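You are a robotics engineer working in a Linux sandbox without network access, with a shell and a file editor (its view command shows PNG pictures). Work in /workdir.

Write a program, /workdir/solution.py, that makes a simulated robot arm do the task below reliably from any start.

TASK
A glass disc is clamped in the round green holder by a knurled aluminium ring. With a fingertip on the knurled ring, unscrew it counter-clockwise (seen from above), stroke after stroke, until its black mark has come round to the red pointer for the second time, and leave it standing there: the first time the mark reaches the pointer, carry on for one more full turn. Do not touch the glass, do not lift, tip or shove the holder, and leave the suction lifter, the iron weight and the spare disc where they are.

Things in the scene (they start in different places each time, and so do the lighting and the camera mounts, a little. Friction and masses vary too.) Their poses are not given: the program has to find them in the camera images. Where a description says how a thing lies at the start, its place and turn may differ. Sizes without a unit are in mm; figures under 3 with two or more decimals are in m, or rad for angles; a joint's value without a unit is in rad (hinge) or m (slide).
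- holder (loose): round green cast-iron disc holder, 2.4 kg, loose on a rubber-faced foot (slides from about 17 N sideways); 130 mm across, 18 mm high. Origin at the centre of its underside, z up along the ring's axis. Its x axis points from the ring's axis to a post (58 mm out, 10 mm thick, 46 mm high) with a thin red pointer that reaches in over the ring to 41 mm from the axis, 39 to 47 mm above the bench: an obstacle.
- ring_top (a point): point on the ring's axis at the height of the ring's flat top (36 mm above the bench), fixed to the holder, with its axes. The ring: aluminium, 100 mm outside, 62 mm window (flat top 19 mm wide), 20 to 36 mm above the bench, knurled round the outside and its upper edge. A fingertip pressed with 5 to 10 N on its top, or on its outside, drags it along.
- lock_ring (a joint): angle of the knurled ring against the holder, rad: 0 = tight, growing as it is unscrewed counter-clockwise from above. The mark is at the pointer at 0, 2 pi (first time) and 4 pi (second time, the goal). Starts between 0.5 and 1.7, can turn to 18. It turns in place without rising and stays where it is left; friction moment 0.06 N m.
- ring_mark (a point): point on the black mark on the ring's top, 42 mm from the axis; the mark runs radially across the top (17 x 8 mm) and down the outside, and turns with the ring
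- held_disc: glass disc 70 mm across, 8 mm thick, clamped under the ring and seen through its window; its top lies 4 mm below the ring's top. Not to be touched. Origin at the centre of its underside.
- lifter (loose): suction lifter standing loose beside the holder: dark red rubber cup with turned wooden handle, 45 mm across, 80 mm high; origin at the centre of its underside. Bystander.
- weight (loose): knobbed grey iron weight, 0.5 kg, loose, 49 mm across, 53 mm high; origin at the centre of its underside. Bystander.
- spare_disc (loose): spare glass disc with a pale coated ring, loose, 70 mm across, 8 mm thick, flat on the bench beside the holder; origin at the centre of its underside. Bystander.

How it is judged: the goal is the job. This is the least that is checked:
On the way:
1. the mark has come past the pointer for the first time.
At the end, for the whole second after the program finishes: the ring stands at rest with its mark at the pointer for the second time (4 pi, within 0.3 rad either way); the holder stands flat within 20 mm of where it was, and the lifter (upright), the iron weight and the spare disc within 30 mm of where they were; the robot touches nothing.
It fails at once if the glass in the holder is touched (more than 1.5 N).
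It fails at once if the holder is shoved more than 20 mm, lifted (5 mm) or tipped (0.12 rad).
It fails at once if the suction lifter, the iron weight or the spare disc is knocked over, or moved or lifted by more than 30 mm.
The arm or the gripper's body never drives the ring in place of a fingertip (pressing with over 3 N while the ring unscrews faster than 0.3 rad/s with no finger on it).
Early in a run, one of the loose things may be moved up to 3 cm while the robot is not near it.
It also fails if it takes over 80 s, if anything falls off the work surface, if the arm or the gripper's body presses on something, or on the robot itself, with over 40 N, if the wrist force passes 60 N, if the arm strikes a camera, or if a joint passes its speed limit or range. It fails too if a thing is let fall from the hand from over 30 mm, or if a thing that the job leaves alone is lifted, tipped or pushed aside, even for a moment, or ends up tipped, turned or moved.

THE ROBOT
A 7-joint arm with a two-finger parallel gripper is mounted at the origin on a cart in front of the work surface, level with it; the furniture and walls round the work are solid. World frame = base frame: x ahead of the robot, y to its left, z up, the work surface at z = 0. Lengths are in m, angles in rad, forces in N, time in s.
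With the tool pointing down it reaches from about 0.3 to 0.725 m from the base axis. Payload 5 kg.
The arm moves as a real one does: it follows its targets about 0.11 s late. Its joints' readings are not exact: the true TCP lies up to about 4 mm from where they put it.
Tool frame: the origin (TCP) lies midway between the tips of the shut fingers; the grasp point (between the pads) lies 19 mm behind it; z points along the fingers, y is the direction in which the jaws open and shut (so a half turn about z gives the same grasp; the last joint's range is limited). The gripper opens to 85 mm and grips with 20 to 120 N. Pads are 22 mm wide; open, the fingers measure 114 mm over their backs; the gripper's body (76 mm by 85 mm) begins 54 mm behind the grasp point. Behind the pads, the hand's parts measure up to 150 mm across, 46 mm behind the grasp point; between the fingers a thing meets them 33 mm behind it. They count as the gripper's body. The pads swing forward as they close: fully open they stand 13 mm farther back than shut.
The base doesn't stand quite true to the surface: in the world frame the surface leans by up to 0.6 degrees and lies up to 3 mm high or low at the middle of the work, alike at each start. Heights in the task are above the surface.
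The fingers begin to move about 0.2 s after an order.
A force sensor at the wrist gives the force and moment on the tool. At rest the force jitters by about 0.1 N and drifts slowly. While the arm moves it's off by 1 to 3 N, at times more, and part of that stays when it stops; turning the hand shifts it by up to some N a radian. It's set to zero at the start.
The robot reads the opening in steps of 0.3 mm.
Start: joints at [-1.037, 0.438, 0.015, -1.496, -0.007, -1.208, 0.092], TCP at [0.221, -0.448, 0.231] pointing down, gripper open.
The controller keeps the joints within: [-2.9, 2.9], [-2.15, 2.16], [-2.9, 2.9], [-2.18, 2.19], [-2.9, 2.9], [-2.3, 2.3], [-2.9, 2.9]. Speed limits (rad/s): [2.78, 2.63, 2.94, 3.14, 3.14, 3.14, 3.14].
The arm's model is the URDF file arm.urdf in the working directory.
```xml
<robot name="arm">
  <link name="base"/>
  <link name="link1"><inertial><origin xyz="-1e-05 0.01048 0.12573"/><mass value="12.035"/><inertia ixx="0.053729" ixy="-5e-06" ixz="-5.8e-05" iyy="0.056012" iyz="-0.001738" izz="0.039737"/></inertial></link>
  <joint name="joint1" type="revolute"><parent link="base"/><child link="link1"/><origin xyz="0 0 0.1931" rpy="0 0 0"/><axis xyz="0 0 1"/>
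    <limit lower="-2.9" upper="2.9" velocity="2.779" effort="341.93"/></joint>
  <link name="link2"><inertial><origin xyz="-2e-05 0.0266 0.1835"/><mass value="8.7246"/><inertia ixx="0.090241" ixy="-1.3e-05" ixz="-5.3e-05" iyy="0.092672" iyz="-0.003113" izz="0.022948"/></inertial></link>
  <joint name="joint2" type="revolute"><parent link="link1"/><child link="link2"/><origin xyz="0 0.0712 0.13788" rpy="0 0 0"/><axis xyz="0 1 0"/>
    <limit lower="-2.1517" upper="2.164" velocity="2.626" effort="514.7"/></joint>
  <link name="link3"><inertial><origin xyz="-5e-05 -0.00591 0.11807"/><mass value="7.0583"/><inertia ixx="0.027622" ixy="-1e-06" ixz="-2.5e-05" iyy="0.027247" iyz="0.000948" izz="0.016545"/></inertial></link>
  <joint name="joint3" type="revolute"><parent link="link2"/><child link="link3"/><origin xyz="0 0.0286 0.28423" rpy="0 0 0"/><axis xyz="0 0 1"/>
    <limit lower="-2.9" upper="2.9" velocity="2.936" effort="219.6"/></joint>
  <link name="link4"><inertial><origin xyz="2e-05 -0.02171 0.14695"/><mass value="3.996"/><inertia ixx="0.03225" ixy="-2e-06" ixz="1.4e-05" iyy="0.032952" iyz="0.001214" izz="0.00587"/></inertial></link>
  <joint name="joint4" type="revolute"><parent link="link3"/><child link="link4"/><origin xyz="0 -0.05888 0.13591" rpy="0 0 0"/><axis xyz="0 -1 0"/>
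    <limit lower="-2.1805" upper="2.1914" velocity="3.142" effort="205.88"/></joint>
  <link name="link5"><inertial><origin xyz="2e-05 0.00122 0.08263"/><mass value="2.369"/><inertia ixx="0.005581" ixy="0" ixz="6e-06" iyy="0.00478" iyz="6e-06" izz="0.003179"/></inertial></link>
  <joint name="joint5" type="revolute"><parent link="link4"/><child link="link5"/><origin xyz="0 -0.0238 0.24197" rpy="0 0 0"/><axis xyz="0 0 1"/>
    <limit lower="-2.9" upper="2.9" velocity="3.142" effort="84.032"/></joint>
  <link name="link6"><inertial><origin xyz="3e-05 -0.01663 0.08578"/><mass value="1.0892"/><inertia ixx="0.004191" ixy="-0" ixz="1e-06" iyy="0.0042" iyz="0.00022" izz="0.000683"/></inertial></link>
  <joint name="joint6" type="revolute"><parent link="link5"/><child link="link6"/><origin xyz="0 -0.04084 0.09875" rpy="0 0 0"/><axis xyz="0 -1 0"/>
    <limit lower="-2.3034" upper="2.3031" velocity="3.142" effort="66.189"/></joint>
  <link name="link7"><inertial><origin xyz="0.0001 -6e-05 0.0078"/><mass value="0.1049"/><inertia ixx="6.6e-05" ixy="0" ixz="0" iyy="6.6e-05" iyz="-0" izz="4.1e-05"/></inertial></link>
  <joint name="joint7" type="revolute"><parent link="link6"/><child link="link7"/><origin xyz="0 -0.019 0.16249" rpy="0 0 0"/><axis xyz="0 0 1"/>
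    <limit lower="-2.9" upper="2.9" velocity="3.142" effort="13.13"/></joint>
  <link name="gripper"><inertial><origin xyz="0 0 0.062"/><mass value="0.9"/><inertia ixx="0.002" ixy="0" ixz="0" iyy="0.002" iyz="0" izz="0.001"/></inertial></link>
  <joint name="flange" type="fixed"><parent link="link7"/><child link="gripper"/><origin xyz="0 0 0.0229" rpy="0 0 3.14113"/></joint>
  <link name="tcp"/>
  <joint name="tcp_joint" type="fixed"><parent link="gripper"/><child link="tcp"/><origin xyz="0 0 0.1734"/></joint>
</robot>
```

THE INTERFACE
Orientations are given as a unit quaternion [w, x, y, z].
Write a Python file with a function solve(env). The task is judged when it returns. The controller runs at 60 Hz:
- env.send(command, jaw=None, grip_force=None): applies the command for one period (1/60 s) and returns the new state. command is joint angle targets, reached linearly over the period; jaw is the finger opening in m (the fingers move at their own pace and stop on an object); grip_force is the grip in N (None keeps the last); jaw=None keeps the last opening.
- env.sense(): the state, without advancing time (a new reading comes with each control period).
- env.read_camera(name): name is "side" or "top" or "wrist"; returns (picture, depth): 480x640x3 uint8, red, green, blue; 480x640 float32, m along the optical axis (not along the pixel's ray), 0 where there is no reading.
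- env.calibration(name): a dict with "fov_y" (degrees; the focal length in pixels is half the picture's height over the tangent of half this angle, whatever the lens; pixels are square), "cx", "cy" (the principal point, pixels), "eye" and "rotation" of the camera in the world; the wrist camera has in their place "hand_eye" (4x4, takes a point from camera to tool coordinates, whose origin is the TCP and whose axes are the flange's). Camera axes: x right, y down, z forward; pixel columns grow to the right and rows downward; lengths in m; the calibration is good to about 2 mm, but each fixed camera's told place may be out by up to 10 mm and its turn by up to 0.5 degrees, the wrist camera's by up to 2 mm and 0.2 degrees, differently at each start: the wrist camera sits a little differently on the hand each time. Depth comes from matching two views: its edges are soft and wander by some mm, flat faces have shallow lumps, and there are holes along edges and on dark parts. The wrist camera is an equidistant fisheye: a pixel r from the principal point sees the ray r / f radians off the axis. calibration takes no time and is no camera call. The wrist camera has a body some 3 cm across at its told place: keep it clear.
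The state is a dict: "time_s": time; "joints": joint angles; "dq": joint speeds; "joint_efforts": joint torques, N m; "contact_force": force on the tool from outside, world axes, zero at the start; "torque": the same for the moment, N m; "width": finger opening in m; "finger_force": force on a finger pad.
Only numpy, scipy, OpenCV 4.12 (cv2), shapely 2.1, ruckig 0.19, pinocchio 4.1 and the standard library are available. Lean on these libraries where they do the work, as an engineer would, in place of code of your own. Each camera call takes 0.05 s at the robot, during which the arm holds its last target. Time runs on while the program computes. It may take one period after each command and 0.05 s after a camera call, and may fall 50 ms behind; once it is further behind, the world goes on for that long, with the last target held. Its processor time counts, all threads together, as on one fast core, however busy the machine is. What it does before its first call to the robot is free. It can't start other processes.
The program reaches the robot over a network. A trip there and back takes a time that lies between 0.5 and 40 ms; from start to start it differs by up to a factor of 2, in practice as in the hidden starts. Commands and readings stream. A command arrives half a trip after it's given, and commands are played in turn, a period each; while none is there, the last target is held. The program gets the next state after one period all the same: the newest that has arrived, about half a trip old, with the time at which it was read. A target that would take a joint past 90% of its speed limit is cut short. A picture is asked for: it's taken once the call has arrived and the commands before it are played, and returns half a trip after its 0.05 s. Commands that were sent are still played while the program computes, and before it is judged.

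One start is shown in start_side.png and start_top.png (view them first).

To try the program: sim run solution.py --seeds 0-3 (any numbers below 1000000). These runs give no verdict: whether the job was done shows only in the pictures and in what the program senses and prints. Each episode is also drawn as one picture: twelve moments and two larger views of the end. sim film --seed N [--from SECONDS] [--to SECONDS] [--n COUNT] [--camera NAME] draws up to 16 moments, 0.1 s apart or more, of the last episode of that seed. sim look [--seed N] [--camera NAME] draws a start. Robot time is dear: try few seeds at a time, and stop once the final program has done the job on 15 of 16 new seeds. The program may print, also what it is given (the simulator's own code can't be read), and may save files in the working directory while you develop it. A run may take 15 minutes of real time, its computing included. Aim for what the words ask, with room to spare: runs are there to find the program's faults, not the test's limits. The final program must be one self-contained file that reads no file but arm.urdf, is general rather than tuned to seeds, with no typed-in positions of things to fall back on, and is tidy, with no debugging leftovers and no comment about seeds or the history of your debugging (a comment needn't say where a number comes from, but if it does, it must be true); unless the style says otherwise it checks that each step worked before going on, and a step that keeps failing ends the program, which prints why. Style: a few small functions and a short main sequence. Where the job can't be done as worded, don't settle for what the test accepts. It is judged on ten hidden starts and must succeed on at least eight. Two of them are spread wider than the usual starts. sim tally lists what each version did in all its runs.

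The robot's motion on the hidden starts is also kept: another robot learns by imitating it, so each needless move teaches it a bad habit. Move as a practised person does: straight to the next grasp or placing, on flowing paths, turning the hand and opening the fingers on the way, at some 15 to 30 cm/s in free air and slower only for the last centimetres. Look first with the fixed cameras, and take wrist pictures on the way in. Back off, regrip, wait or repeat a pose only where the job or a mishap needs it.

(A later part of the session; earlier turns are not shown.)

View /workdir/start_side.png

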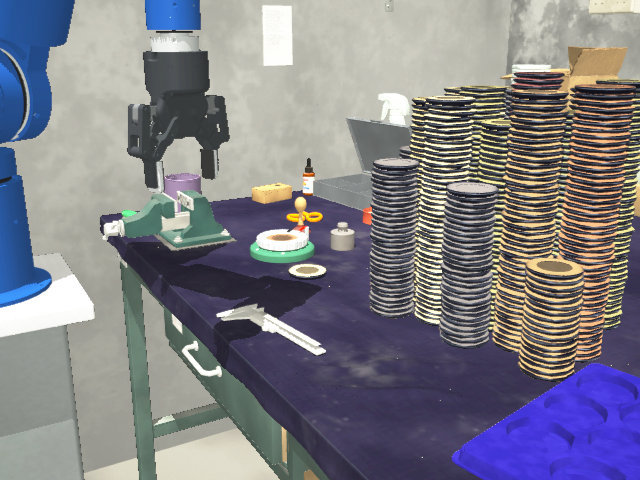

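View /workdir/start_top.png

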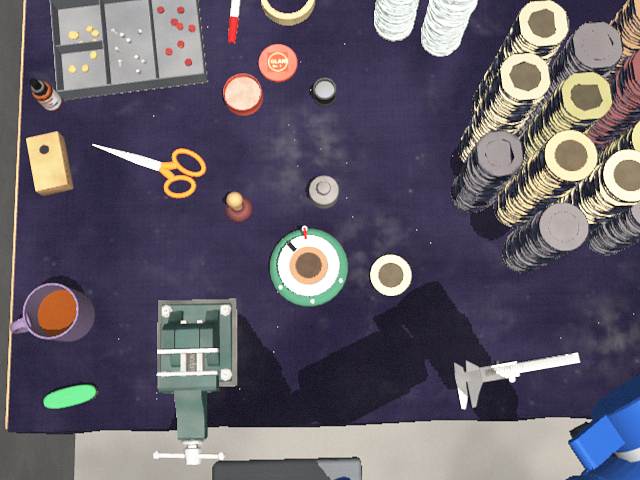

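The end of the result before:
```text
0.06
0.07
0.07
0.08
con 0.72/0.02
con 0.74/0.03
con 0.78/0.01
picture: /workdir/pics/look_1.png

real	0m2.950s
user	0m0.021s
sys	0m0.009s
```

```bash
cd /workdir; cat > dev/scan.py <<'E'
import subprocess,cv2,numpy as np
for s in range(100,170):
    f=subprocess.run(['sim','look','--seed',str(s),'--camera','top'],capture_output=True,text=True).stdout.split()[-1]
    p=cv2.imread(f);h=cv2.cvtColor(p,cv2.COLOR_BGR2HSV);g=((h[...,0]>60)&(h[...,0]<90)&(h[...,1]>60)).astype('f4')
    y,x=np.mgrid[-45:46,-45:46];r=np.hypot(x,y);k=((r>31)&(r<38))*1.-.5*(r<28)
    v,u=np.unravel_index(cv2.filter2D(g,-1,k).argmax(),g.shape);print(s,u,v,u-v,u+v)
E
python3 dev/scan.py > dev/scan.txt; sort -k4 -n dev/scan.txt | sed -n '1,4p;66,70p'; sort -k3 -n dev/scan.txt | sed -n '1,2p;69,70p'; rm pics/look_*
```

```text
121 319 333 -14 652
143 289 301 -12 590
136 316 323 -7 639
139 299 306 -7 605
157 354 226 128 580
146 346 211 135 557
134 367 226 141 593
119 373 227 146 600
111 394 232 162 626
144 323 203 120 526
169 323 206 117 529
136 316 323 -7 639
121 319 333 -14 652
```

```bash
cd /workdir; cat solution.py; awk 'length>120' solution.py
```

```bash
cd /workdir; sim run solution.py --seeds 111,119,121,143
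```

```text
"""Unscrew the knurled ring with a fingertip until its mark meets the pointer for the second time.

The shut hand leans a little, so that one fingertip's corner presses on the ring's flat top. It
circles with the ring and hops over the pointer between strokes. The wrist camera reads the mark
after every stroke.
"""
from collections import deque, namedtuple

import cv2
import numpy as np
import pinocchio as pin
from ruckig import InputParameter, Ruckig, Trajectory
from scipy.ndimage import gaussian_filter1d, maximum_filter1d, uniform_filter1d
from scipy.optimize import least_squares
from scipy.spatial import KDTree
from scipy.spatial.transform import Rotation

DT = 1 / 60
TURN = 2 * np.pi
UP = np.array([0.0, 0.0, 1.0])
BEARINGS = np.radians(np.arange(360))

RING_HEIGHT = 0.036
WINDOW_RADIUS = 0.031
TRACK_RADIUS = 0.041
GOAL = 2 * TURN
TOLERANCE = 0.1
MAX_STROKES = 10

# Angles counter-clockwise from the pointer.
STROKE_START, STROKE_END = 0.45, TURN - 0.95  # the fingers stay a centimetre clear of the pointer
BACK_STOP = 0.3  # limit of a correcting stroke the other way
BLIND_START, BLIND_END = -0.15, 1.5  # the fingers hide a mark here at the start of a stroke
LAST_VIEW = 3.6  # with the fingertip beyond this, the hand hides the pointer
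HAND_YAW = -1.8  # the wrist camera looks across the ring
CAMERA_ROOM = 0.045  # from the wrist camera's middle to anything as tall

# The corner that presses and the rotation vector that lowers it, both in the tool frame.
Stance = namedtuple("Stance", "corner lean")
LEAN_IN = Stance(np.array([0.011, 0.006, 0.0]), np.array([0.14, -0.10, 0.0]))
LEAN_OUT = Stance(np.array([0.011, -0.006, 0.0]), np.array([-0.14, -0.10, 0.0]))
MID_REACH = 0.53  # the hand leans so as to bring the wrist nearer to this distance from the base

PRESS_FORCE = 8.0
TOUCH_FORCE = 3.0
GRIP_FORCE = 2.0  # the ring follows from about this pressure
PRESS_GAIN = 0.00045  # m/s for each N of error
FORCE_LIMIT = 30.0
TOUCH_SPEED = 0.005
STROKE_SPEED = 1.3  # rad/s

# Limits of speed, acceleration and jerk.
FREE = (0.28, 0.6, 3.0)
NEAR = (0.15, 0.45, 1.8)

# centre: middle of the ring's top; pointer: its bearing in the world; mark: its angle past the
# pointer within one turn, None if it is hidden; view: the picture these come from.
Holder = namedtuple("Holder", "centre pointer mark view")


class Failure(Exception):
    """A step did not work."""


def wrap(angle):
    return (angle + np.pi) % TURN - np.pi


def radial(bearing):
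    return np.stack([np.cos(bearing), np.sin(bearing), np.zeros_like(bearing)], axis=-1)


def timing(distance, pace, end_speed=0.0):
    """Distance covered after each period of a jerk-limited move from rest."""
    move, trajectory = InputParameter(1), Trajectory(1)
    move.target_position, move.target_velocity = [distance], [end_speed]
    move.max_velocity, move.max_acceleration, move.max_jerk = ([limit] for limit in pace)
    Ruckig(1).calculate(move, trajectory)
    times = np.linspace(0, trajectory.duration, int(np.ceil(trajectory.duration / DT)) + 1)[1:]
    return np.array([trajectory.at_time(t)[0][0] for t in times])


# ---------------------------------------------------------------- moving

class Servo:
    """Turns wanted joint angles into targets that make up for the joints' friction and lag.

    Left alone, a joint sticks at each reversal and the fingertip's height strays by millimetres,
    which is tens of newtons on the ring. The figures are fitted to the arm's moves in free air.
    """
    STIFFNESS = np.array([4700, 7250, 3100, 2900, 1200, 942, 395])
    DAMPING = np.array([360, 480, 155, 124, 27, 22, 5])
    FRICTION = np.array([18.1, 39.7, 16.1, 12.4, 4.3, 5.0, 0.85])
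    VISCOSITY = np.array([20.7, 37.7, 11.7, 7.2, 1.6, 1.1, 0.3])
    ROTOR_INERTIA = np.array([18.1, 31.7, 10.3, 6.0, 0.6, 0.37, 0.08])
    LAG, DELAY = 0.0625, 3  # s, periods
    INTEGRAL_TIME, HOLD_SPEED, HOLD_FORCE = 0.25, 0.3, 5.0  # the integral is held when fast or pressing

    def __init__(self, model, joints):
        self.model, self.data = model, model.createData()
        self.joints = joints
        self.speed, self.acceleration, self.direction, self.lead, self.integral, self.drift = np.zeros((6, 7))
        self.sent = deque([(joints, np.zeros(7), np.zeros(7))], maxlen=self.DELAY + 1)

    def target(self, joints, pressing):
        speed = (joints - self.joints) / DT
        self.acceleration += 0.6 * ((speed - self.speed) / DT - self.acceleration)
        direction = np.clip((speed + 0.045 * self.acceleration) / 0.004, -1, 1)
        self.direction += np.clip(direction - self.direction, -0.6, 0.6)
        inertia = pin.crba(self.model, self.data, joints) + np.diag(self.ROTOR_INERTIA)
        torque = self.FRICTION * self.direction + self.VISCOSITY * speed + inertia @ self.acceleration
        lead = ((torque - self.integral - self.drift + self.DAMPING * self.lead / DT)
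                / (self.STIFFNESS + self.DAMPING / DT))
        lead_speed = speed + (lead - self.lead) / DT
        self.sent.append((joints + lead, lead_speed, self.integral))
        if pressing < self.HOLD_FORCE and abs(lead_speed).max() < self.HOLD_SPEED:
            self.integral = self.integral + self.STIFFNESS * lead * DT / self.INTEGRAL_TIME
        self.joints, self.speed, self.lead = joints, speed, lead
        return joints + lead + (self.LAG - DT / 2) * lead_speed

    def observe(self, state):
        """Correct the predicted integral with the one that shows in the joint torques."""
        joints, speed, predicted = self.sent[0]
        integral = (state["joint_efforts"] - pin.nonLinearEffects(self.model, self.data, state["joints"], state["dq"])
                    - self.STIFFNESS * (joints - state["joints"]) - self.DAMPING * (speed - state["dq"]))
        self.drift += 0.35 * (integral - predicted - self.drift)


class Arm:
    """Steers the fingertip. The posture is the hand's pitch and joints 3, 5 and 7."""
    POSTURE = np.vstack([[0, 1, 0, -1, 0, -1, 0], np.eye(7)[[2, 4, 6]]])

    def __init__(self, env):
        self.env = env
        self.model = pin.buildModelFromUrdf("arm.urdf")
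        self.tcp = self.model.getFrameId("tcp")
        self.data = self.model.createData()
        self.joints = np.array(env.sense()["joints"])
        self.servo = Servo(self.model, self.joints)
        self.take_stance(LEAN_IN)
        self.posture = self.POSTURE @ self.joints
        self.lifts = deque([0.0], maxlen=12)  # the latest upward force readings
        self.force, self.no_load, self.pressing = np.zeros(3), 0.0, 0.0

    def tool_pose(self, joints):
        pin.framesForwardKinematics(self.model, self.data, joints)
        return self.data.oMf[self.tcp].copy()

    def take_stance(self, stance):
        self.corner, self.lean = stance
        self.tip = self.tool_pose(self.joints).act(self.corner)

    def posture_for(self, tip, yaw):
        """The posture in which the leaning hand has this yaw at this place."""
        rotation = pin.rpy.rpyToMatrix(np.pi, 0, yaw) @ pin.exp3(self.lean)

        def error(joints):
            tool = self.tool_pose(joints)
            return np.r_[tool.act(self.corner) - tip, pin.log3(rotation.T @ tool.rotation), joints[2]]

        guess = self.joints.copy()
        guess[0] = np.arctan2(tip[1], tip[0])
        guess[6] = np.clip(wrap(guess[0] - yaw), -2.7, 2.7)
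        fit = least_squares(error, guess, method="lm")
        if abs(fit.fun).max() > 1e-3:
            raise Failure("the holder is out of reach")
        return self.POSTURE @ fit.x.clip(-2.75, 2.75)

    def step(self, tip):
        """Send the fingertip to this place for one period and feel how hard it presses down."""
        for _ in range(2):
            tool = self.tool_pose(self.joints)
            jacobian = pin.computeFrameJacobian(self.model, self.data, self.joints, self.tcp, pin.LOCAL_WORLD_ALIGNED)
            linear = jacobian[:3] - pin.skew(tool.rotation @ self.corner) @ jacobian[3:]
            error = np.r_[tip - tool.act(self.corner), self.posture - self.POSTURE @ self.joints]
            self.joints = self.joints + np.linalg.solve(np.vstack([linear, self.POSTURE]), error)
        self.tip = tip
        state = self.env.send(self.servo.target(self.joints, self.pressing), jaw=0.0)
        self.servo.observe(state)
        self.force = state["contact_force"]
        self.lifts.append(self.force[2])
        self.pressing = self.force[2] - self.no_load

    def rest(self, periods):
        for _ in range(periods):
            self.step(self.tip)

    def check_force(self):
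        if np.linalg.norm(self.force) > FORCE_LIMIT:
            raise Failure(f"the hand met a force of {np.linalg.norm(self.force):.0f} N")

    def fly(self, goal, rise=0.0, drop=0.0, pace=NEAR, end_speed=0.0, posture=None, guarded=True):
        """A flowing curve that sets off upward (rise) and arrives from above (drop)."""
        t = np.linspace(0, 1, 2000)[:, None]
        curve = ((1 - t) ** 3 * self.tip + 3 * (1 - t) ** 2 * t * (self.tip + rise * UP)
                 + 3 * (1 - t) * t ** 2 * (goal + drop * UP) + t ** 3 * goal)
        length = np.r_[0, np.cumsum(np.linalg.norm(np.diff(curve, axis=0), axis=1))]
        first, last = self.posture, self.posture if posture is None else posture
        for covered in timing(length[-1], pace, end_speed):
            self.posture = first + (last - first) * covered / length[-1]
            self.step(np.array([np.interp(covered, length, axis) for axis in curve.T]))
            if guarded:
                self.check_force()

    def lift_off(self):
        self.fly(self.tip + 0.04 * UP, guarded=False)


# ---------------------------------------------------------------- seeing

class View:
    """One picture, looked up by points of the world; tool is the hand's pose for a wrist picture."""

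    def __init__(self, picture, depth, calibration, tool=None):
        self.picture, self.depth, self.tool = picture, depth, tool
        self.focal = picture.shape[0] / 2 / np.tan(np.radians(calibration["fov_y"]) / 2)
        self.principal = np.array([calibration["cx"], calibration["cy"]])
        if tool is not None:
            pose = tool.homogeneous @ calibration["hand_eye"]
            self.axes, self.eye = pose[:3, :3], pose[:3, 3]
        else:
            self.axes = Rotation.from_quat(np.roll(calibration["rotation"], -1)).as_matrix()
            self.eye = np.asarray(calibration["eye"])

    def _look_up(self, image, points, interpolation):
        local = (points - self.eye) @ self.axes
        slope = local[..., :2] / local[..., 2:]
        if self.tool is not None:  # the wrist camera is a fisheye
            length = np.linalg.norm(slope, axis=-1, keepdims=True) + 1e-9
            slope = slope * np.arctan(length) / length
        pixels = (self.principal + self.focal * slope).astype(np.float32)
        return cv2.remap(image, pixels, None, interpolation).astype(np.float32)

    def colours(self, points):
        """Red, green and blue seen at a grid of points."""
        return np.moveaxis(self._look_up(self.picture, points, cv2.INTER_LINEAR), -1, 0) + 1

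    def heights(self, points):
        """Heights of what the camera sees in line with a grid of points, NaN in the holes."""
        depth = self._look_up(self.depth, points, cv2.INTER_NEAREST)
        rays = points - self.eye
        return np.where(depth > 0, self.eye[2] + rays[..., 2] * depth / (rays @ self.axes[:, 2]), np.nan)

    def cloud(self):
        """The points that a fixed camera sees, from every second row and column."""
        rows, columns = 2 * np.array(np.nonzero(self.depth[::2, ::2]))
        rays = np.c_[(np.c_[columns, rows] - self.principal) / self.focal, np.ones(len(rows))]
        return self.eye + (rays * self.depth[rows, columns, None]) @ self.axes.T


def polar_grid(centre, radii):
    """Level grid round the centre: a row for each bearing, a column for each radius."""
    return centre + radial(BEARINGS)[:, None] * radii[:, None]


def is_red(r, g, b):
    return (r > 1.7 * g) & (r > 1.7 * b) & (r > 90)


def search_ring(view, around, reach, cell=0.002):
    """Rough centre of the bright ring with a green rim round it and a darker middle."""
    offsets = np.arange(-reach - 0.07, reach + 0.07, cell)
    grid = around + np.stack(np.meshgrid(offsets, offsets, [0.0]), axis=-1)[:, :, 0]
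    r, g, b = view.colours(grid)
    green = (g > 1.25 * r) & (g > 1.05 * b) & (g > 40)
    pale = (np.minimum(r, b) > 0.8 * np.maximum(r, g)) & (g > 110)
    span = np.arange(-35, 36) * cell
    radius = np.hypot(*np.meshgrid(span, span))

    def share(mask, inner, outer):
        band = ((radius >= inner) & (radius < outer)).astype(np.float32)
        return cv2.filter2D(mask.astype(np.float32), -1, band / band.sum())

    score = np.sqrt(share(green, 0.051, 0.066).clip(0)) * (share(pale, 0.032, 0.049) - share(pale, 0, 0.030))
    best = np.unravel_index(score.argmax(), score.shape)
    if score[best] < 0.15:
        raise Failure("the holder is not in the picture")
    return grid[best]


def fit_ring(view, centre):
    """Centre of the ring's top: height from depth, place from the edge of its window."""
    heights = view.heights(polar_grid(centre, np.linspace(0.036, 0.045, 4)))
    heights = heights[abs(heights - centre[2]) < 0.03]
    if heights.size < 100:
        raise Failure("no depth on the ring")
    centre = np.r_[centre[:2], np.median(heights)]
    radii = np.arange(0.024, 0.039, 0.0003)
    grid = polar_grid(centre - 0.002 * UP, radii)[::3]  # half way down to the glass
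    r, _, b = view.colours(grid)
    step = gaussian_filter1d(b / r, 2, axis=1, order=1)  # warm-tinted glass to neutral metal
    edge = grid[np.arange(len(grid)), step.argmax(axis=1), :2]
    fit = least_squares(lambda c: np.linalg.norm(edge - c, axis=1) - WINDOW_RADIUS, centre[:2],
                        loss="cauchy", f_scale=0.001, x_scale=0.001)
    if np.mean(abs(fit.fun) < 0.002) < 0.4:
        raise Failure("the ring's window is not clear in the picture")
    return np.r_[fit.x, centre[2]]


def find_pointer(view, centre):
    red = is_red(*view.colours(polar_grid(centre + 0.006 * UP, np.linspace(0.042, 0.052, 11)))).sum(axis=1)
    peak = BEARINGS[uniform_filter1d(red.astype(float), 7, mode="wrap").argmax()]
    offsets = wrap(BEARINGS - peak)
    weights = red * (abs(offsets) < 0.2)
    if weights.sum() < 8:
        raise Failure("the pointer is not in the picture")
    return wrap(peak + np.average(offsets, weights=weights))


def find_mark(view, centre):
    """Bearing of the dark bar with bright metal on both sides, or None if it is hidden."""
    grid = polar_grid(centre, np.linspace(0.034, 0.046, 13))
    r, g, b = view.colours(grid)
    metal = ~is_red(r, g, b)
    level = (uniform_filter1d((np.log(r) * metal).sum(axis=1), 7, mode="wrap")
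             / uniform_filter1d(metal.sum(axis=1) + 1e-6, 7, mode="wrap"))
    contrast = np.minimum(np.roll(level, 11), np.roll(level, -11)) - level
    if view.tool is not None:
        behind_hand = (view.heights(grid) > centre[2] + 0.016).sum(axis=1) > 2
        at_fingers = np.linalg.norm(grid[:, 6] - view.tool.translation, axis=1) < 0.022
        contrast[maximum_filter1d(behind_hand, 15, mode="wrap") | at_fingers] = 0
    peak = contrast.argmax()
    if contrast[peak] < 0.3:
        return None
    offsets = wrap(BEARINGS - BEARINGS[peak])
    weights = (contrast - contrast[peak] / 2).clip(0) * (abs(offsets) < 0.25)
    return BEARINGS[peak] + np.average(offsets, weights=weights)


def look(arm, camera, around, reach):
    """The holder as the camera sees it, searched for within reach of a point."""
    for _ in range(3):
        arm.rest(4)
        picture, depth = arm.env.read_camera(camera)
        tool = arm.tool_pose(arm.env.sense()["joints"]) if camera == "wrist" else None
        view = View(picture, depth, arm.env.calibration(camera), tool)
        try:
            centre = fit_ring(view, fit_ring(view, search_ring(view, around, reach)))
            pointer, mark = find_pointer(view, centre), find_mark(view, centre)
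            return Holder(centre, pointer, None if mark is None else (mark - pointer) % TURN, view)
        except Failure as failure:
            reason = failure
    raise Failure(f"{camera} camera: {reason}")


# ---------------------------------------------------------------- the job

def track_point(holder, angle):
    return holder.centre + TRACK_RADIUS * radial(holder.pointer + angle)


def tip_angle(arm, holder):
    x, y, _ = arm.tip - holder.centre
    return (np.arctan2(y, x) - holder.pointer) % TURN


def free_arc(arm, holder, cloud):
    """Where strokes end: short of the pointer, or sooner if the wrist camera would come near something tall."""
    angles = np.linspace(STROKE_START, STROKE_END, 50)
    camera = track_point(holder, angles) + holder.view.eye - arm.tip
    tall = cloud[(cloud[:, 2] > camera[0, 2] - 0.04) & (cloud[:, 2] < 0.45), :2]
    gaps = KDTree(tall).query(camera[:, :2], k=[8])[0][:, 0]  # the eighth nearest, to pass over stray points
    end = angles[gaps < CAMERA_ROOM].min(initial=STROKE_END)
    if end < STROKE_START + 1.5:
        raise Failure("there is no room for the wrist camera beside the holder")
    return end


def approach(arm):
    """Find the holder from above, fly to it and look again from the wrist.

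    Returns the holder, the ring's angle and the angle at which strokes end.
    """
    rough = look(arm, "top", np.array([0.5, 0.0, RING_HEIGHT]), 0.35)
    hover = np.r_[track_point(rough, STROKE_START)[:2], RING_HEIGHT + 0.035]
    arm.take_stance(LEAN_IN if np.linalg.norm(rough.centre[:2]) > MID_REACH else LEAN_OUT)
    arm.fly(hover, drop=0.12, pace=FREE, posture=arm.posture_for(hover, rough.pointer + HAND_YAW))
    holder = look(arm, "wrist", np.r_[rough.centre[:2], RING_HEIGHT], 0.06)
    angle = rough.mark if holder.mark is None else holder.mark
    if angle is None:
        raise Failure("neither camera sees the mark")
    return holder, angle, free_arc(arm, holder, rough.view.cloud())


def touch_down(arm, spot, gap, rise=0.0):
    """Fly to a gap above the spot and sink until the fingertip meets the ring; returns the height there."""
    drop = rise or (arm.tip[2] - spot[2] - gap) / 2
    arm.fly(spot + gap * UP, rise, drop, end_speed=TOUCH_SPEED)
    arm.no_load, arm.pressing = np.median(arm.lifts), 0.0
    while arm.pressing < TOUCH_FORCE:
        if arm.tip[2] < spot[2] - 0.009:
            raise Failure("the fingertip did not meet the ring")
        arm.step(arm.tip - TOUCH_SPEED * DT * UP)
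    return arm.tip[2]


def drag(arm, holder, travel, end):
    """Take the ring round by this angle, pressing steadily; returns the angle covered while pressing."""
    start, height, floor = tip_angle(arm, holder), arm.tip[2], arm.tip[2] - 0.005
    offset = arm.tip - track_point(holder, start)
    ramp, eased = deque([0.0] * 20, maxlen=20), deque([0.0] * 10, maxlen=10)  # running means round off the ramp
    angle = slipped = 0.0
    while True:
        goal = np.clip(travel + slipped, BACK_STOP - start, end - start)
        if abs(goal - angle) < 1e-3:
            return angle - slipped
        advance = np.clip(goal - ramp[-1], -STROKE_SPEED * DT, STROKE_SPEED * DT)
        ramp.append(ramp[-1] + advance)
        eased.append(np.mean(ramp))
        before, angle = angle, np.mean(eased)
        height += PRESS_GAIN * (arm.pressing - PRESS_FORCE) * DT
        if height < floor:
            raise Failure("the fingertip lost the ring")
        place = track_point(holder, start + angle) + offset * np.exp(-angle ** 2)
        arm.step(np.r_[place[:2], height])
        arm.check_force()
        if arm.pressing < GRIP_FORCE and abs(advance) > 1e-3:
            slipped += angle - before


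def stroke_length(angle, tip, end):
    """As far as the goal and the free arc allow, without leaving the mark hidden at the next touch-down."""
    travel = np.clip(GOAL - angle, BACK_STOP - tip, end - tip)
    into_blind = (angle + travel - BLIND_START) % TURN
    if angle + travel < GOAL - TOLERANCE and into_blind < min(BLIND_END - BLIND_START, travel / 2):
        travel -= into_blind
    return travel


def count_turns(mark, expected):
    """The ring's whole angle: it can have slipped behind the fingertip, but hardly run ahead of it."""
    most = expected + 1.0
    return most - (most - mark) % TURN


def unscrew(arm, holder, angle, end):
    """Stroke after stroke until the mark is at the goal; ends with the fingertip on the ring."""
    home, lag, misses = holder.centre, 0.0, 0  # lag: how far the ring will fall behind in the next stroke
    height = touch_down(arm, track_point(holder, STROKE_START), gap=0.004)
    for _ in range(MAX_STROKES):
        travel = drag(arm, holder, stroke_length(angle - lag, tip_angle(arm, holder), end), end)
        unslipped = angle + travel
        hop = unslipped - lag < GOAL - TOLERANCE or tip_angle(arm, holder) > LAST_VIEW
        if hop:
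            height = touch_down(arm, np.r_[track_point(holder, STROKE_START)[:2], height], gap=0.002, rise=0.036)
        holder = look(arm, "wrist", holder.centre, 0.02)
        seen = holder.mark is not None
        angle = count_turns(holder.mark, unslipped) if seen else unslipped - lag
        print(f"stroke of {travel:.2f} rad: ring {'seen' if seen else 'reckoned'} at {angle:.2f} rad")
        if np.linalg.norm((holder.centre - home)[:2]) > 0.012:
            raise Failure("the holder is sliding")
        if seen and abs(angle - GOAL) < TOLERANCE:
            return holder
        misses = 0 if seen and abs(unslipped - angle) < 0.75 * abs(travel) else misses + 1
        if misses == 3:
            raise Failure("the mark is not seen to follow the fingertip")
        lag = np.clip(0.8 * (unslipped - angle), 0, 0.3) if hop and GOAL - angle > 1 else 0.0
    raise Failure(f"the ring is at {angle:.2f} rad after {MAX_STROKES} strokes")


def confirm(arm, holder):
    mark = look(arm, "wrist", holder.centre, 0.02).mark
    if mark is None or abs(wrap(mark)) > 2 * TOLERANCE:
        raise Failure("after letting go, the mark is not seen at the pointer")
    print(f"done: the mark stands {wrap(mark):+.2f} rad from the pointer")


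def solve(env):
    arm = Arm(env)
    try:
        holder, angle, end = approach(arm)
        try:
            holder = unscrew(arm, holder, angle, end)
        finally:
            arm.lift_off()
        confirm(arm, holder)
    except Failure as failure:
        print(f"stopped: {failure}")
```

```text
seed 111: ran (23.23 s, 0.06 s of it while the program computed)
  peaks (forces smoothed over 0.04 s; joint_speed as a share of its limit): {'wrist_N': 15.86, 'joint_speed': 0.25}
  printed:
    stroke of 4.48 rad: ring seen at 5.17 rad
    stroke of 4.49 rad: ring seen at 9.47 rad
    stroke of 3.25 rad: ring seen at 12.57 rad
    done: the mark stands +0.01 rad from the pointer
seed 119: ran (4.26 s, 0.06 s of it while the program computed)
  peaks (forces smoothed over 0.04 s; joint_speed as a share of its limit): {'wrist_N': 1.02, 'joint_speed': 0.25}
  printed:
    stopped: there is no room for the wrist camera beside the holder
seed 121: ran (21.85 s, 0.06 s of it while the program computed)
  peaks (forces smoothed over 0.04 s; joint_speed as a share of its limit): {'wrist_N': 13.61, 'joint_speed': 0.27}
  printed:
    stroke of 4.78 rad: ring seen at 5.94 rad
    stroke of 4.89 rad: ring seen at 10.50 rad
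    stroke of 2.32 rad: ring seen at 12.71 rad
    stroke of -0.14 rad: ring seen at 12.59 rad
    done: the mark stands +0.02 rad from the pointer
seed 143: ran (21.16 s, 0.06 s of it while the program computed)
  peaks (forces smoothed over 0.04 s; joint_speed as a share of its limit): {'wrist_N': 13.59, 'joint_speed': 0.24}
  printed:
    stroke of 4.86 rad: ring seen at 5.88 rad
    stroke of 4.89 rad: ring seen at 10.49 rad
    stroke of 2.30 rad: ring seen at 12.64 rad
    done: the mark stands +0.07 rad from the pointer
seed 111 drawn, picture: /workdir/pics/film_32_111.png
seed 119 drawn, picture: /workdir/pics/film_32_119.png
seed 121 drawn, picture: /workdir/pics/film_32_121.png
seed 143 drawn, picture: /workdir/pics/film_32_143.png
4 run
```

```bash
cd /workdir; cat solution.py dev/wrap.py > dev/logged.py; sim run dev/logged.py --seeds 119 | tail -4; cat > dev/o.py <<'E'
import sys;sys.path.insert(0,'.')
from solution import *
import pickle,glob
M=pin.buildModelFromUrdf('arm.urdf');Dt=M.createData();F=M.getFrameId('tcp')
def fk(q):
    pin.framesForwardKinematics(M,Dt,q);return Dt.oMf[F].copy()
log,pics=pickle.load(open(sorted(glob.glob('dev/r_*'))[-1],'rb'))
t=View(*pics[0][1],pics[0][2]);T=fk(pics[1][3]['joints']);w=View(*pics[1][1],pics[1][2],T)
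c0=fit_ring(t,fit_ring(t,search_ring(t,np.array([.5,0,.036]),.35)));c=fit_ring(w,fit_ring(w,search_ring(w,np.r_[c0[:2],.036],.06)));p=find_pointer(w,c);print(c0,c,p)
cam=track_point(Holder(c,p,0,0),np.linspace(.45,5.33,25))+w.eye-T.act(LEAN_IN.corner);cl=t.cloud();tall=cl[(cl[:,2]>cam[0,2]-.04)&(cl[:,2]<.45)]
d,i=KDTree(tall[:,:2]).query(cam[:,:2],k=[8]);print(np.c_[cam,d,tall[i[:,0]]].round(3))
im=np.full((900,900,3),255,'u1');X=lambda p:(int((0.1-p[1])*1300),int((.9-p[0])*1300))
for q in tall:cv2.circle(im,X(q),1,(0,int(q[2]*700),0),-1)
for q in cam:cv2.circle(im,X(q),3,(0,0,255),-1)
cv2.circle(im,X(c),65,(255,0,0));cv2.imwrite('dev/a.png',np.hstack([im,cv2.resize(pics[0][1][0][:,:,::-1],(1200,900))]))
E
python3 dev/o.py
```

View /workdir/dev/a.png

View /workdir/pics/film_32_111.png

```text
    stopped: there is no room for the wrist camera beside the holder
    dev/r_1799215131148.pkl
seed 119 drawn, picture: /workdir/pics/film_33_119.png
1 run
[ 0.60818827 -0.19990175  0.03647113] [ 0.60813318 -0.21043874  0.0412998 ] -0.11130050475832576
[[ 0.626 -0.279  0.18   0.039  0.65  -0.31   0.194]
 [ 0.622 -0.272  0.18   0.047  0.64  -0.316  0.229]
 [ 0.617 -0.265  0.18   0.056  0.65  -0.31   0.194]
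 [ 0.611 -0.259  0.18   0.063  0.64  -0.316  0.208]
 [ 0.604 -0.255  0.18   0.071  0.644 -0.314  0.184]
 [ 0.596 -0.253  0.18   0.077  0.638 -0.317  0.18 ]
 [ 0.588 -0.252  0.18   0.083  0.64  -0.316  0.229]
 [ 0.58  -0.253  0.18   0.087  0.639 -0.317  0.144]
 [ 0.572 -0.255  0.18   0.091  0.636 -0.319  0.188]
 [ 0.564 -0.259  0.18   0.094  0.636 -0.319  0.188]
 [ 0.558 -0.264  0.18   0.095  0.632 -0.324  0.192]
 [ 0.553 -0.271  0.18   0.095  0.63  -0.327  0.189]
 [ 0.549 -0.278  0.18   0.095  0.632 -0.323  0.179]
 [ 0.547 -0.286  0.18   0.093  0.631 -0.327  0.229]
 [ 0.546 -0.295  0.18   0.09   0.63  -0.329  0.198]
 [ 0.548 -0.303  0.18   0.085  0.557 -0.387  0.163]
 [ 0.55  -0.311  0.18   0.077  0.546 -0.388  0.172]
 [ 0.555 -0.318  0.18   0.07   0.56  -0.388  0.177]
 [ 0.56  -0.324  0.18   0.064  0.548 -0.387  0.176]
 [ 0.567 -0.329  0.18   0.06   0.558 -0.388  0.174]
 [ 0.575 -0.332  0.18   0.055  0.629 -0.34   0.235]
 [ 0.583 -0.334  0.18   0.046  0.629 -0.33   0.223]
 [ 0.591 -0.334  0.18   0.038  0.629 -0.337  0.2  ]
 [ 0.6   -0.332  0.18   0.03   0.63  -0.333  0.21 ]
 [ 0.607 -0.329  0.18   0.023  0.63  -0.33   0.175]]
```

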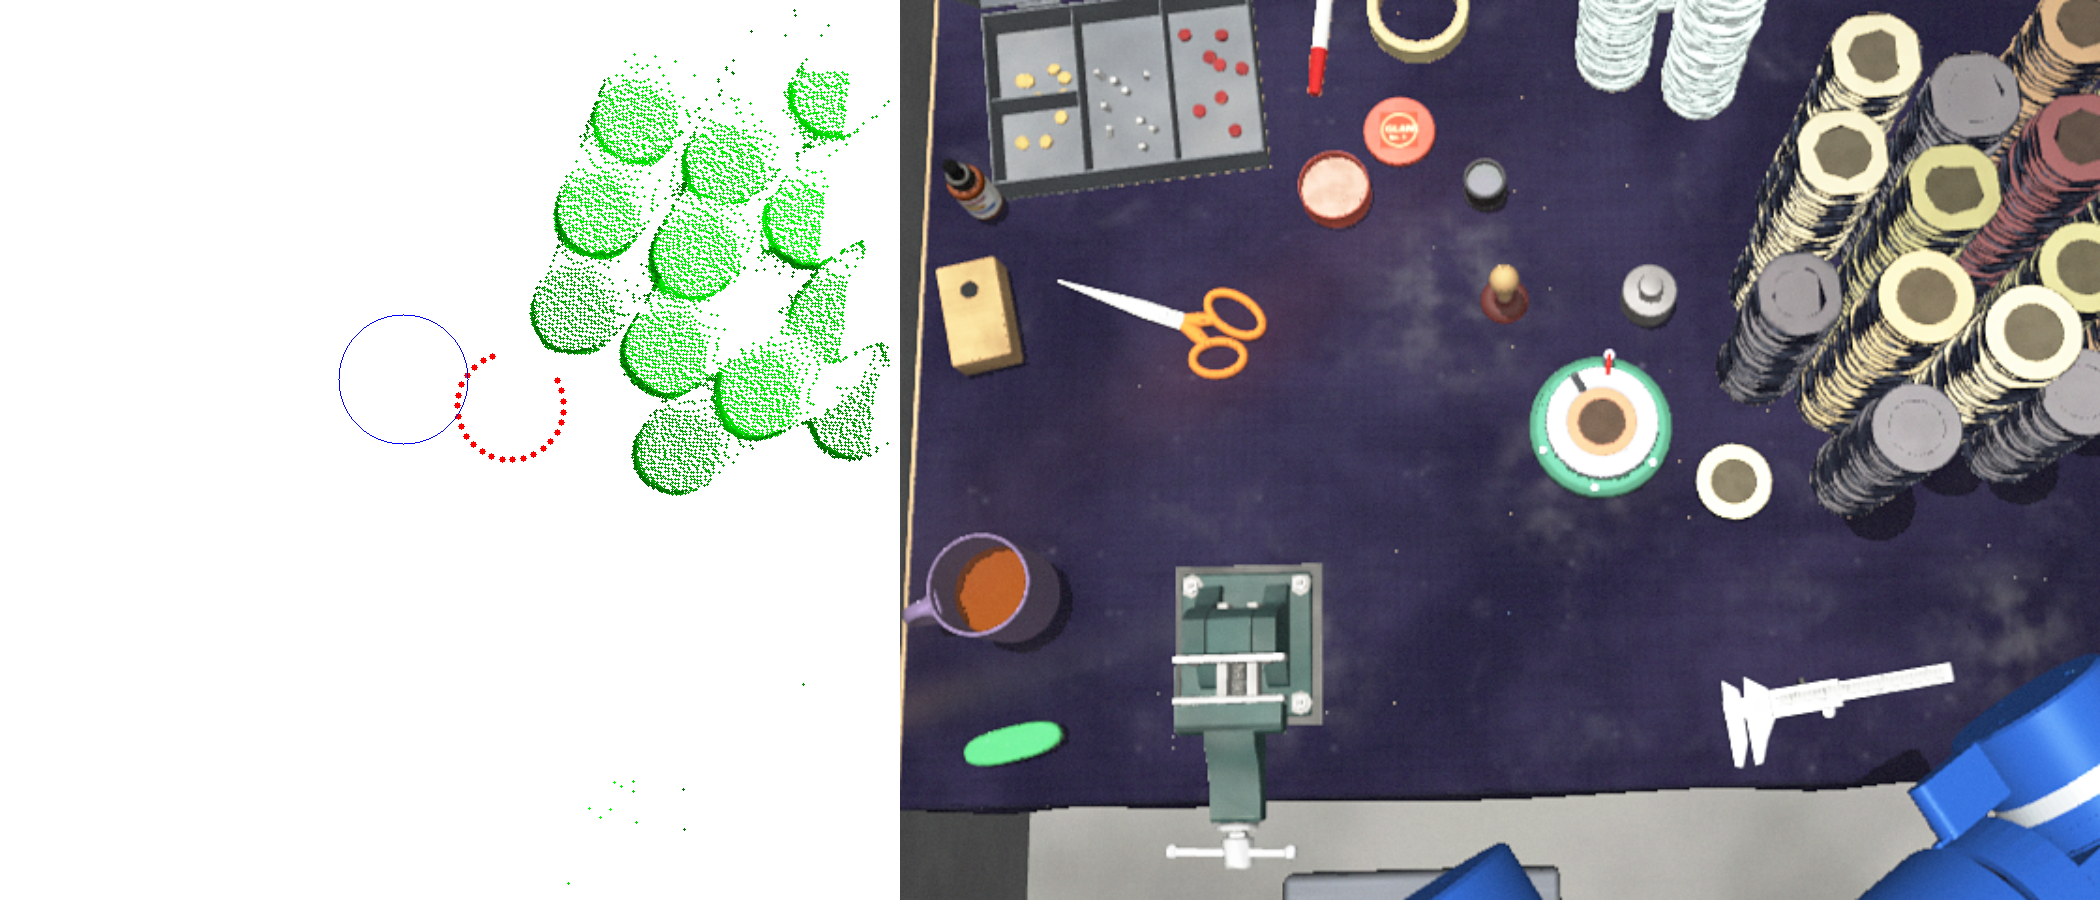

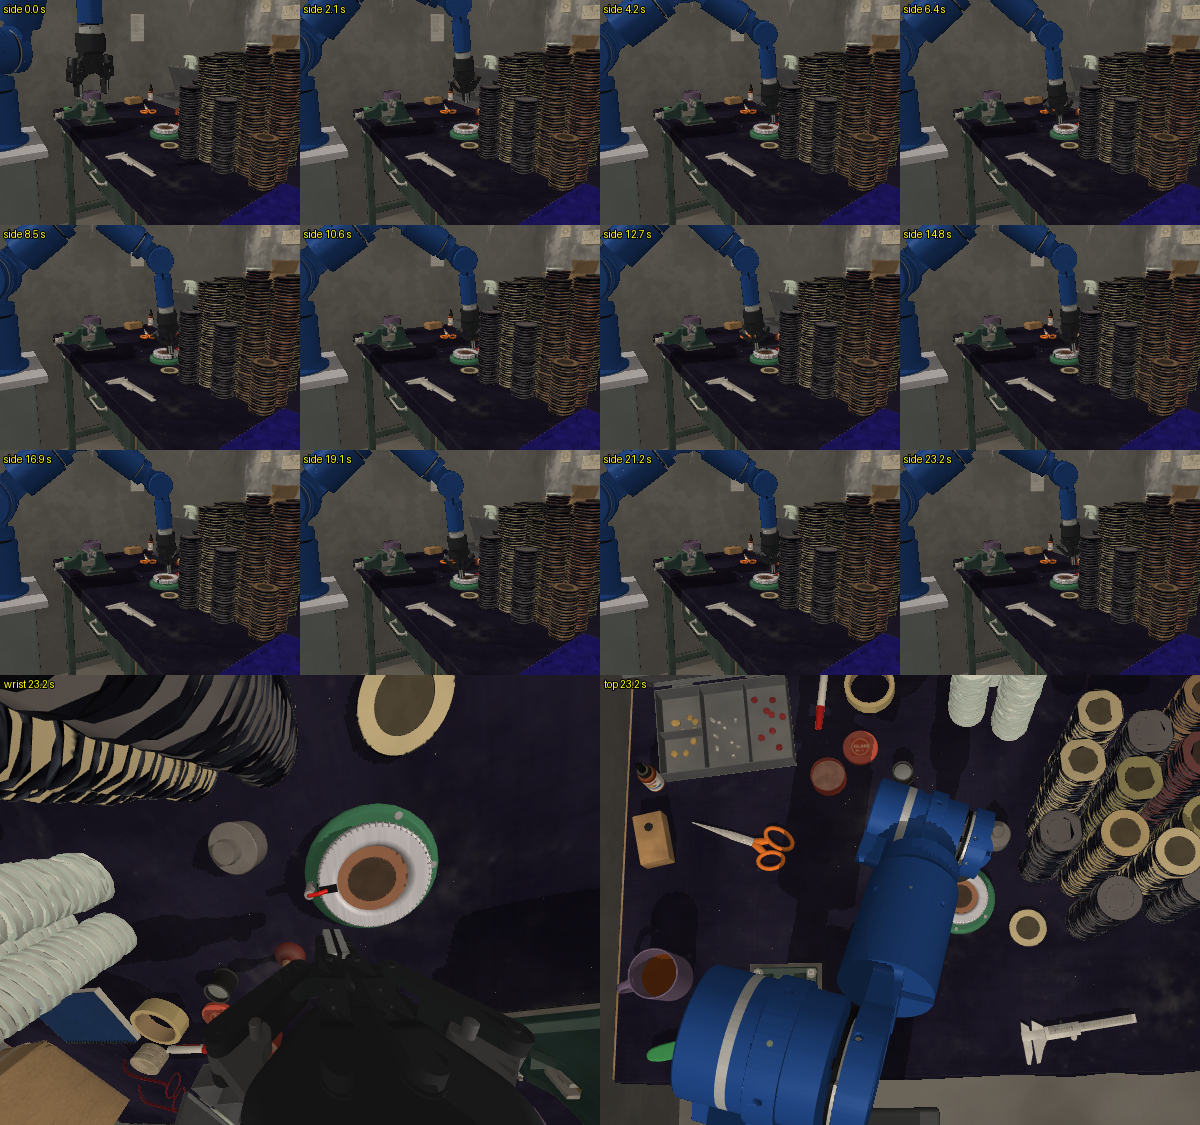

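```bash
cd /workdir; python3 - <<'E'
import pickle,glob,numpy as np
log,pics=pickle.load(open(sorted(glob.glob('dev/r_*'))[-1],'rb'))
_,(p,z),c,_=pics[1];f=240/np.tan(np.radians(c['fov_y']/2));v,u=np.mgrid[:480,:640];a=np.stack([u-c['cx'],v-c['cy']],-1)/f;t=np.linalg.norm(a,axis=-1,keepdims=True)
P=np.dstack([a/t*np.tan(t),np.ones_like(z)])*z[...,None];P=P[(z>0)&(p.max(2)<75)]@c['hand_eye'][:3,:3].T+c['hand_eye'][:3,3]
P=P[abs(P[:,0])<.05]
for z0 in np.arange(0,-.12,-.01):
    k=(P[:,2]<z0)&(P[:,2]>z0-.01)
    if k.sum()>20:print(round(z0,2),(np.percentile(P[k,1],[1,99])*1e3).round(),(np.percentile(P[k,0],[1,99])*1e3).round())
E
python3 - <<'E'
s=open('/workdir/solution.py').read()
a=s.index("# Angles counter-clockwise");b=s.index("# The corner that presses")
s=s[:a]+'''# Angles counter-clockwise from the pointer. Each yaw of the hand, best view first, comes with the
# arc on which the fingers stay about a centimetre clear of the pointer.
Plan = namedtuple("Plan", "yaw start end")
PLANS = (Plan(-1.8, 0.45, 5.33), Plan(-2.2, 0.55, 5.33), Plan(-2.6, 0.65, 5.33))
AMPLE_ARC, LEAST_ARC = 4.4, 1.4
BACK_ROOM = 0.15  # how far behind its start a correcting stroke may go
BLIND_FROM, BLIND_SPAN = -0.6, 1.65  # where, from a stroke's start, the fingers hide the mark

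# Balls (x, y, z, radius) in the tool frame: wrist camera, knuckles, gripper's body and wrist.
HAND = np.array([[0.081, -0.025, -0.144, 0.021],
                 [0, 0.05, -0.08, 0.025], [0, -0.05, -0.08, 0.025],
                 [0, 0, -0.11, 0.048], [0, 0, -0.17, 0.045], [0, 0, -0.23, 0.045], [0, 0, -0.29, 0.045]])
HAND_ROOM = 0.018

'''+s[b:]
s=s.replace('''    def posture_for(self, tip, yaw):
        """The posture in which the leaning hand has this yaw at this place."""
        rotation = pin.rpy.rpyToMatrix(np.pi, 0, yaw) @ pin.exp3(self.lean)
''','''    def hand_rotation(self, yaw):
        return pin.rpy.rpyToMatrix(np.pi, 0, yaw) @ pin.exp3(self.lean)

    def posture_for(self, tip, yaw):
        """The posture in which the leaning hand has this yaw at this place."""
        rotation = self.hand_rotation(yaw)
''')
a=s.index("def free_arc");b=s.index("def touch_down")
s=s[:a]+'''def trim(plan, arm, holder, obstacles):
    """The plan cut down to its longest arc on which the hand keeps clear of the obstacles."""
    angles = np.linspace(plan.start, plan.end, 50)
    balls = (HAND[:, :3] - arm.corner) @ arm.hand_rotation(holder.pointer + plan.yaw).T
    distances, _ = obstacles.query(track_point(holder, angles)[:, None] + balls, k=[6],  # passes over stray points
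                                   distance_upper_bound=0.08)
    arcs, _ = label((distances[..., 0] > HAND[:, 3] + HAND_ROOM).all(axis=1))
    if not arcs.any():
        return plan._replace(end=plan.start)
    longest = angles[arcs == 1 + np.bincount(arcs)[1:].argmax()]
    return Plan(plan.yaw, longest[0], longest[-1])


def choose_plan(plans, arm, holder, obstacles):
    """The first plan that has an ample arc left, or else the one with the longest."""
    plan = max((trim(plan, arm, holder, obstacles) for plan in plans), key=lambda p: min(p.end - p.start, AMPLE_ARC))
    if plan.end - plan.start < LEAST_ARC:
        raise Failure("there is no room for the hand beside the holder")
    return plan


def approach(arm):
    """Find the holder from above, fly to it and look again from the wrist.

    Returns the holder, the ring's angle and the plan for the strokes.
    """
    rough = look(arm, "top", np.array([0.5, 0.0, RING_HEIGHT]), 0.35)
    cloud = rough.view.cloud()
    obstacles = KDTree(cloud[cloud[:, 2] > 0.06], balanced_tree=False)
    arm.take_stance(LEAN_IN if np.linalg.norm(rough.centre[:2]) > MID_REACH else LEAN_OUT)
    plan = choose_plan(PLANS, arm, rough._replace(centre=np.r_[rough.centre[:2], RING_HEIGHT]), obstacles)
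    hover = np.r_[track_point(rough, plan.start)[:2], RING_HEIGHT + 0.035]
    arm.fly(hover, drop=DROP, pace=FREE, posture=arm.posture_for(hover, rough.pointer + plan.yaw))
    holder = look(arm, "wrist", np.r_[rough.centre[:2], RING_HEIGHT], 0.06)
    angle = rough.mark if holder.mark is None else holder.mark
    if angle is None:
        raise Failure("neither camera sees the mark")
    if np.linalg.norm((holder.centre - rough.centre)[:2]) > HAND_ROOM:  # it has been moved meanwhile
        plan = choose_plan([plan], arm, holder, obstacles)
    return holder, angle, plan


'''+s[b:]
s=s.replace("import gaussian_filter1d, ","import gaussian_filter1d, label, ").replace("DROP","0.12")
s=s.replace("def drag(arm, holder, travel, end):","def drag(arm, holder, plan, travel):").replace("BACK_STOP - start, end - start","plan.start - BACK_ROOM - start, plan.end - start")
a=s.index("def stroke_length");b=s.index("def count_turns")
s=s[:a]+'''def stroke_length(plan, angle, tip):
    """As far as the goal and the arc allow, without leaving the mark hidden at the next touch-down."""
    travel = np.clip(GOAL - angle, plan.start - BACK_ROOM - tip, plan.end - tip)
    into_blind = (angle + travel - plan.start - BLIND_FROM) % TURN
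    if angle + travel < GOAL - TOLERANCE and into_blind < min(BLIND_SPAN, travel / 2):
        travel -= into_blind
    return travel


def hides_pointer(arm, holder, plan):
    """Whether the pointer lies so far behind the fingertip that the hand comes between it and the camera."""
    return (track_point(holder, 0.0) - arm.tip) @ radial(holder.pointer + plan.yaw) < -0.037


'''+s[b:]
s=s.replace("def unscrew(arm, holder, angle, end):","def unscrew(arm, holder, angle, plan):").replace("STROKE_START","plan.start").replace("drag(arm, holder, stroke_length(angle - lag, tip_angle(arm, holder), end), end)","drag(arm, holder, plan, stroke_length(plan, angle - lag, tip_angle(arm, holder)))").replace("tip_angle(arm, holder) > LAST_VIEW","hides_pointer(arm, holder, plan)").replace("holder, angle, end = ","holder, angle, plan = ").replace("holder, angle, end)","holder, angle, plan)").replace("MAX_STROKES = 10","MAX_STROKES = 14")
open('/workdir/solution.py','w').write(s)
E
cat > dev/o.py <<'E'
import sys;sys.path.insert(0,'.')
from solution import *
import pickle,glob,time
class E:
    def __init__(s):s.q=np.array([-1.037,.438,.015,-1.496,-.007,-1.208,.092])
    def sense(s):return dict(joints=s.q)
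    def send(s,c,jaw):s.L.append(s.a.joints.copy());return dict(joints=s.a.joints,dq=np.zeros(7),joint_efforts=np.zeros(7),contact_force=np.zeros(3))
def obs(pic):
    t=View(*pic[1],pic[2]);cl=t.cloud();return t,KDTree(cl[cl[:,2]>.06],balanced_tree=False),cl
for f in sorted(glob.glob('dev/r_*'))[-10:]:
    log,pics=pickle.load(open(f,'rb'));t0=time.time();t,o,cl=obs(pics[0]);t1=time.time()
    c=fit_ring(t,fit_ring(t,search_ring(t,np.array([.5,0,.036]),.35)));h=Holder(np.r_[c[:2],.036],find_pointer(t,c),0,0);a=Arm(E());a.take_stance(LEAN_IN if np.hypot(*c[:2])>.53 else LEAN_OUT)
    t2=time.time();print(c.round(3),round(h.pointer,2),[np.round(trim(p,a,h,o),2).tolist() for p in PLANS],round(t1-t0+time.time()-t2,3))
k=(cl[:,2]>.1)&(cl[:,1]<-.28)&(cl[:,0]>.45);o=KDTree(cl[k])
for x,y in[(.45,-.25),(.55,-.25),(.6,-.2),(.6,-.24),(.64,-.2),(.64,-.24),(.67,-.22),(.4,-.1),(.68,-.1)]:
  for p in(-.5,0,.5):
    e=E();e.L=[];a=e.a=Arm(e);a.take_stance(LEAN_IN if np.hypot(x,y)>.53 else LEAN_OUT);h=Holder(np.array([x,y,.036]),p,0,0)
    try:
        pl=choose_plan(PLANS,a,h,o);hv=track_point(h,pl.start)+.035*UP;r=[]
        for drop in(.12,.2):
            e=E();e.L=[];b=e.a=Arm(e);b.take_stance((a.corner,a.lean));b.fly(hv,drop=drop,pace=FREE,posture=b.posture_for(hv,p+pl.yaw))
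            r.append(min((o.query(np.array([b.tool_pose(q).act(v) for v in HAND[:,:3].copy()]),k=[6])[0][:,0]-HAND[:,3]).min() for q in e.L[::3]))
        e.L=[]
        for an in np.linspace(pl.start,pl.end,200):b.step(track_point(h,an))
        L=np.array(e.L[5:]);print(x,y,p,np.round(pl,2),(np.array(r)*1e3).round(),'q7',b.joints[6].round(2),'q4',L[:,3].min().round(2),L[:,3].max().round(2),'v',(abs(np.diff(L,axis=0)).max()/((pl.end-pl.start)/199)*1.3).round(2))
    except Failure as f:print(x,y,p,f)
E
python3 dev/o.py
```

```text
0.0 [-12.  84.] [-36.   9.]
-0.01 [-13.  58.] [-24.  10.]
-0.02 [-23.  64.] [-20.   9.]
-0.03 [-34.  60.] [-29.  10.]
-0.04 [-36.  45.] [-19.  12.]
-0.05 [-36.  39.] [-13.  12.]
-0.06 [-44.  46.] [-13.  16.]
-0.07 [-52.  52.] [-11.  16.]
-0.08 [-58.  57.] [-1. 16.]
-0.09 [-58.  58.] [ 2. 19.]
-0.1 [-9. 49.] [ 2. 19.]
[ 0.585 -0.117  0.037] -0.26 [[-1.8, 0.45, 5.33], [-2.2, 0.55, 5.33], [-2.6, 0.65, 5.33]] 0.012
[ 0.606 -0.076  0.042] -0.3 [[-1.8, 0.45, 5.33], [-2.2, 0.55, 5.33], [-2.6, 0.65, 5.33]] 0.008
[ 0.534 -0.052  0.033] 0.09 [[-1.8, 0.45, 5.33], [-2.2, 0.55, 5.33], [-2.6, 0.65, 5.33]] 0.006
[ 0.507 -0.174  0.04 ] 0.23 [[-1.8, 0.45, 5.33], [-2.2, 0.55, 5.33], [-2.6, 0.65, 5.33]] 0.006
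[ 0.458 -0.066  0.024] -0.32 [[-1.8, 0.45, 5.33], [-2.2, 0.55, 5.33], [-2.6, 0.65, 5.33]] 0.006
[ 0.583 -0.077  0.029] 0.01 [[-1.8, 0.45, 5.33], [-2.2, 0.55, 5.33], [-2.6, 0.65, 5.33]] 0.009
[ 0.521 -0.106  0.038] -0.28 [[-1.8, 0.45, 5.33], [-2.2, 0.55, 5.33], [-2.6, 0.65, 5.33]] 0.007
[ 0.544 -0.086  0.034] 0.02 [[-1.8, 0.45, 5.33], [-2.2, 0.55, 5.33], [-2.6, 0.65, 5.33]] 0.008
[ 0.488 -0.102  0.043] -0.17 [[-1.8, 0.45, 5.33], [-2.2, 0.55, 5.33], [-2.6, 0.65, 5.33]] 0.006
[ 0.608 -0.2    0.036] -0.15 [[-1.8, 0.45, 4.93], [-2.2, 0.55, 5.33], [-2.6, 0.65, 4.57]] 0.009
0.45 -0.25 -0.5 [-1.8   0.45  5.33] [62. 60.] q7 1.76 q4 -1.65 -1.36 v 0.21
0.45 -0.25 0 [-1.8   0.45  5.33] [54. 55.] q7 1.36 q4 -1.62 -1.31 v 0.21
0.45 -0.25 0.5 [-2.6   0.65  5.33] [91. 92.] q7 1.62 q4 -1.63 -1.31 v 0.21
0.55 -0.25 -0.5 [-1.8   0.65  5.33] [23. 23.] q7 1.93 q4 -1.66 -1.38 v 0.21
0.55 -0.25 0 [-2.6   0.65  5.04] [39. 39.] q7 2.34 q4 -1.67 -1.4 v 0.21
0.55 -0.25 0.5 [-2.6   0.65  3.9 ] [66. 66.] q7 1.72 q4 -1.64 -1.46 v 0.21
0.6 -0.2 -0.5 [-1.8   0.45  5.33] [39. 37.] q7 2.04 q4 -1.56 -1.23 v 0.22
0.6 -0.2 0 [-2.2   0.55  5.33] [52. 51.] q7 1.96 q4 -1.55 -1.25 v 0.22
0.6 -0.2 0.5 [-2.6   0.65  5.33] [68. 68.] q7 1.85 q4 -1.55 -1.21 v 0.22
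0.6 -0.24 -0.5 [-2.6   0.84  4.76] [13. 16.] q7 2.75 q4 -1.49 -1.18 v 0.24
0.6 -0.24 0 [-2.2   0.55  3.77] [25. 24.] q7 1.89 q4 -1.5 -1.23 v 0.23
0.6 -0.24 0.5 [-2.6   0.65  3.32] [41. 40.] q7 1.78 q4 -1.49 -1.32 v 0.23
0.64 -0.2 -0.5 [-1.8   0.45  5.23] [15. 17.] q7 2.06 q4 -1.41 -1.04 v 0.25
0.64 -0.2 0 [-2.2   0.55  4.55] [32. 35.] q7 1.98 q4 -1.41 -1.11 v 0.25
0.64 -0.2 0.5 [-2.6   0.65  3.9 ] [47. 50.] q7 1.87 q4 -1.4 -1.21 v 0.25
0.64 -0.24 -0.5 [-2.6   0.75  3.8 ] [-4.  9.] q7 2.75 q4 -1.33 -0.96 v 0.27
0.64 -0.24 0 [-2.6   0.65  3.04] [15. 27.] q7 2.39 q4 -1.36 -1.07 v 0.26
0.64 -0.24 0.5 [-2.6   0.65  2.85] [14. 14.] q7 1.81 q4 -1.34 -1.15 v 0.26
0.67 -0.22 -0.5 [-2.2   0.55  3.87] [ 1. 20.] q7 2.51 q4 -1.26 -0.85 v 0.28
0.67 -0.22 0 [-2.2   0.65  3.67] [12. 18.] q7 1.96 q4 -1.26 -0.94 v 0.28
0.67 -0.22 0.5 [-2.6   0.65  2.85] [22. 26.] q7 1.86 q4 -1.25 -1.03 v 0.28
0.4 -0.1 -0.5 [-1.8   0.45  5.33] [174. 185.] q7 1.94 q4 -2.01 -1.75 v 0.17
0.4 -0.1 0 [-1.8   0.45  5.33] [167. 182.] q7 1.56 q4 -1.97 -1.73 v 0.18
0.4 -0.1 0.5 [-1.8   0.45  5.33] [170. 187.] q7 1.19 q4 -1.97 -1.69 v 0.18
0.68 -0.1 -0.5 [-1.8   0.45  5.33] [77. 90.] q7 2.23 q4 -1.35 -0.95 v 0.26
0.68 -0.1 0 [-1.8   0.45  5.33] [79. 93.] q7 1.68 q4 -1.31 -0.96 v 0.26
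0.68 -0.1 0.5 [-1.8   0.45  5.33] [ 88. 102.] q7 1.15 q4 -1.23 -0.81 v 0.28
```

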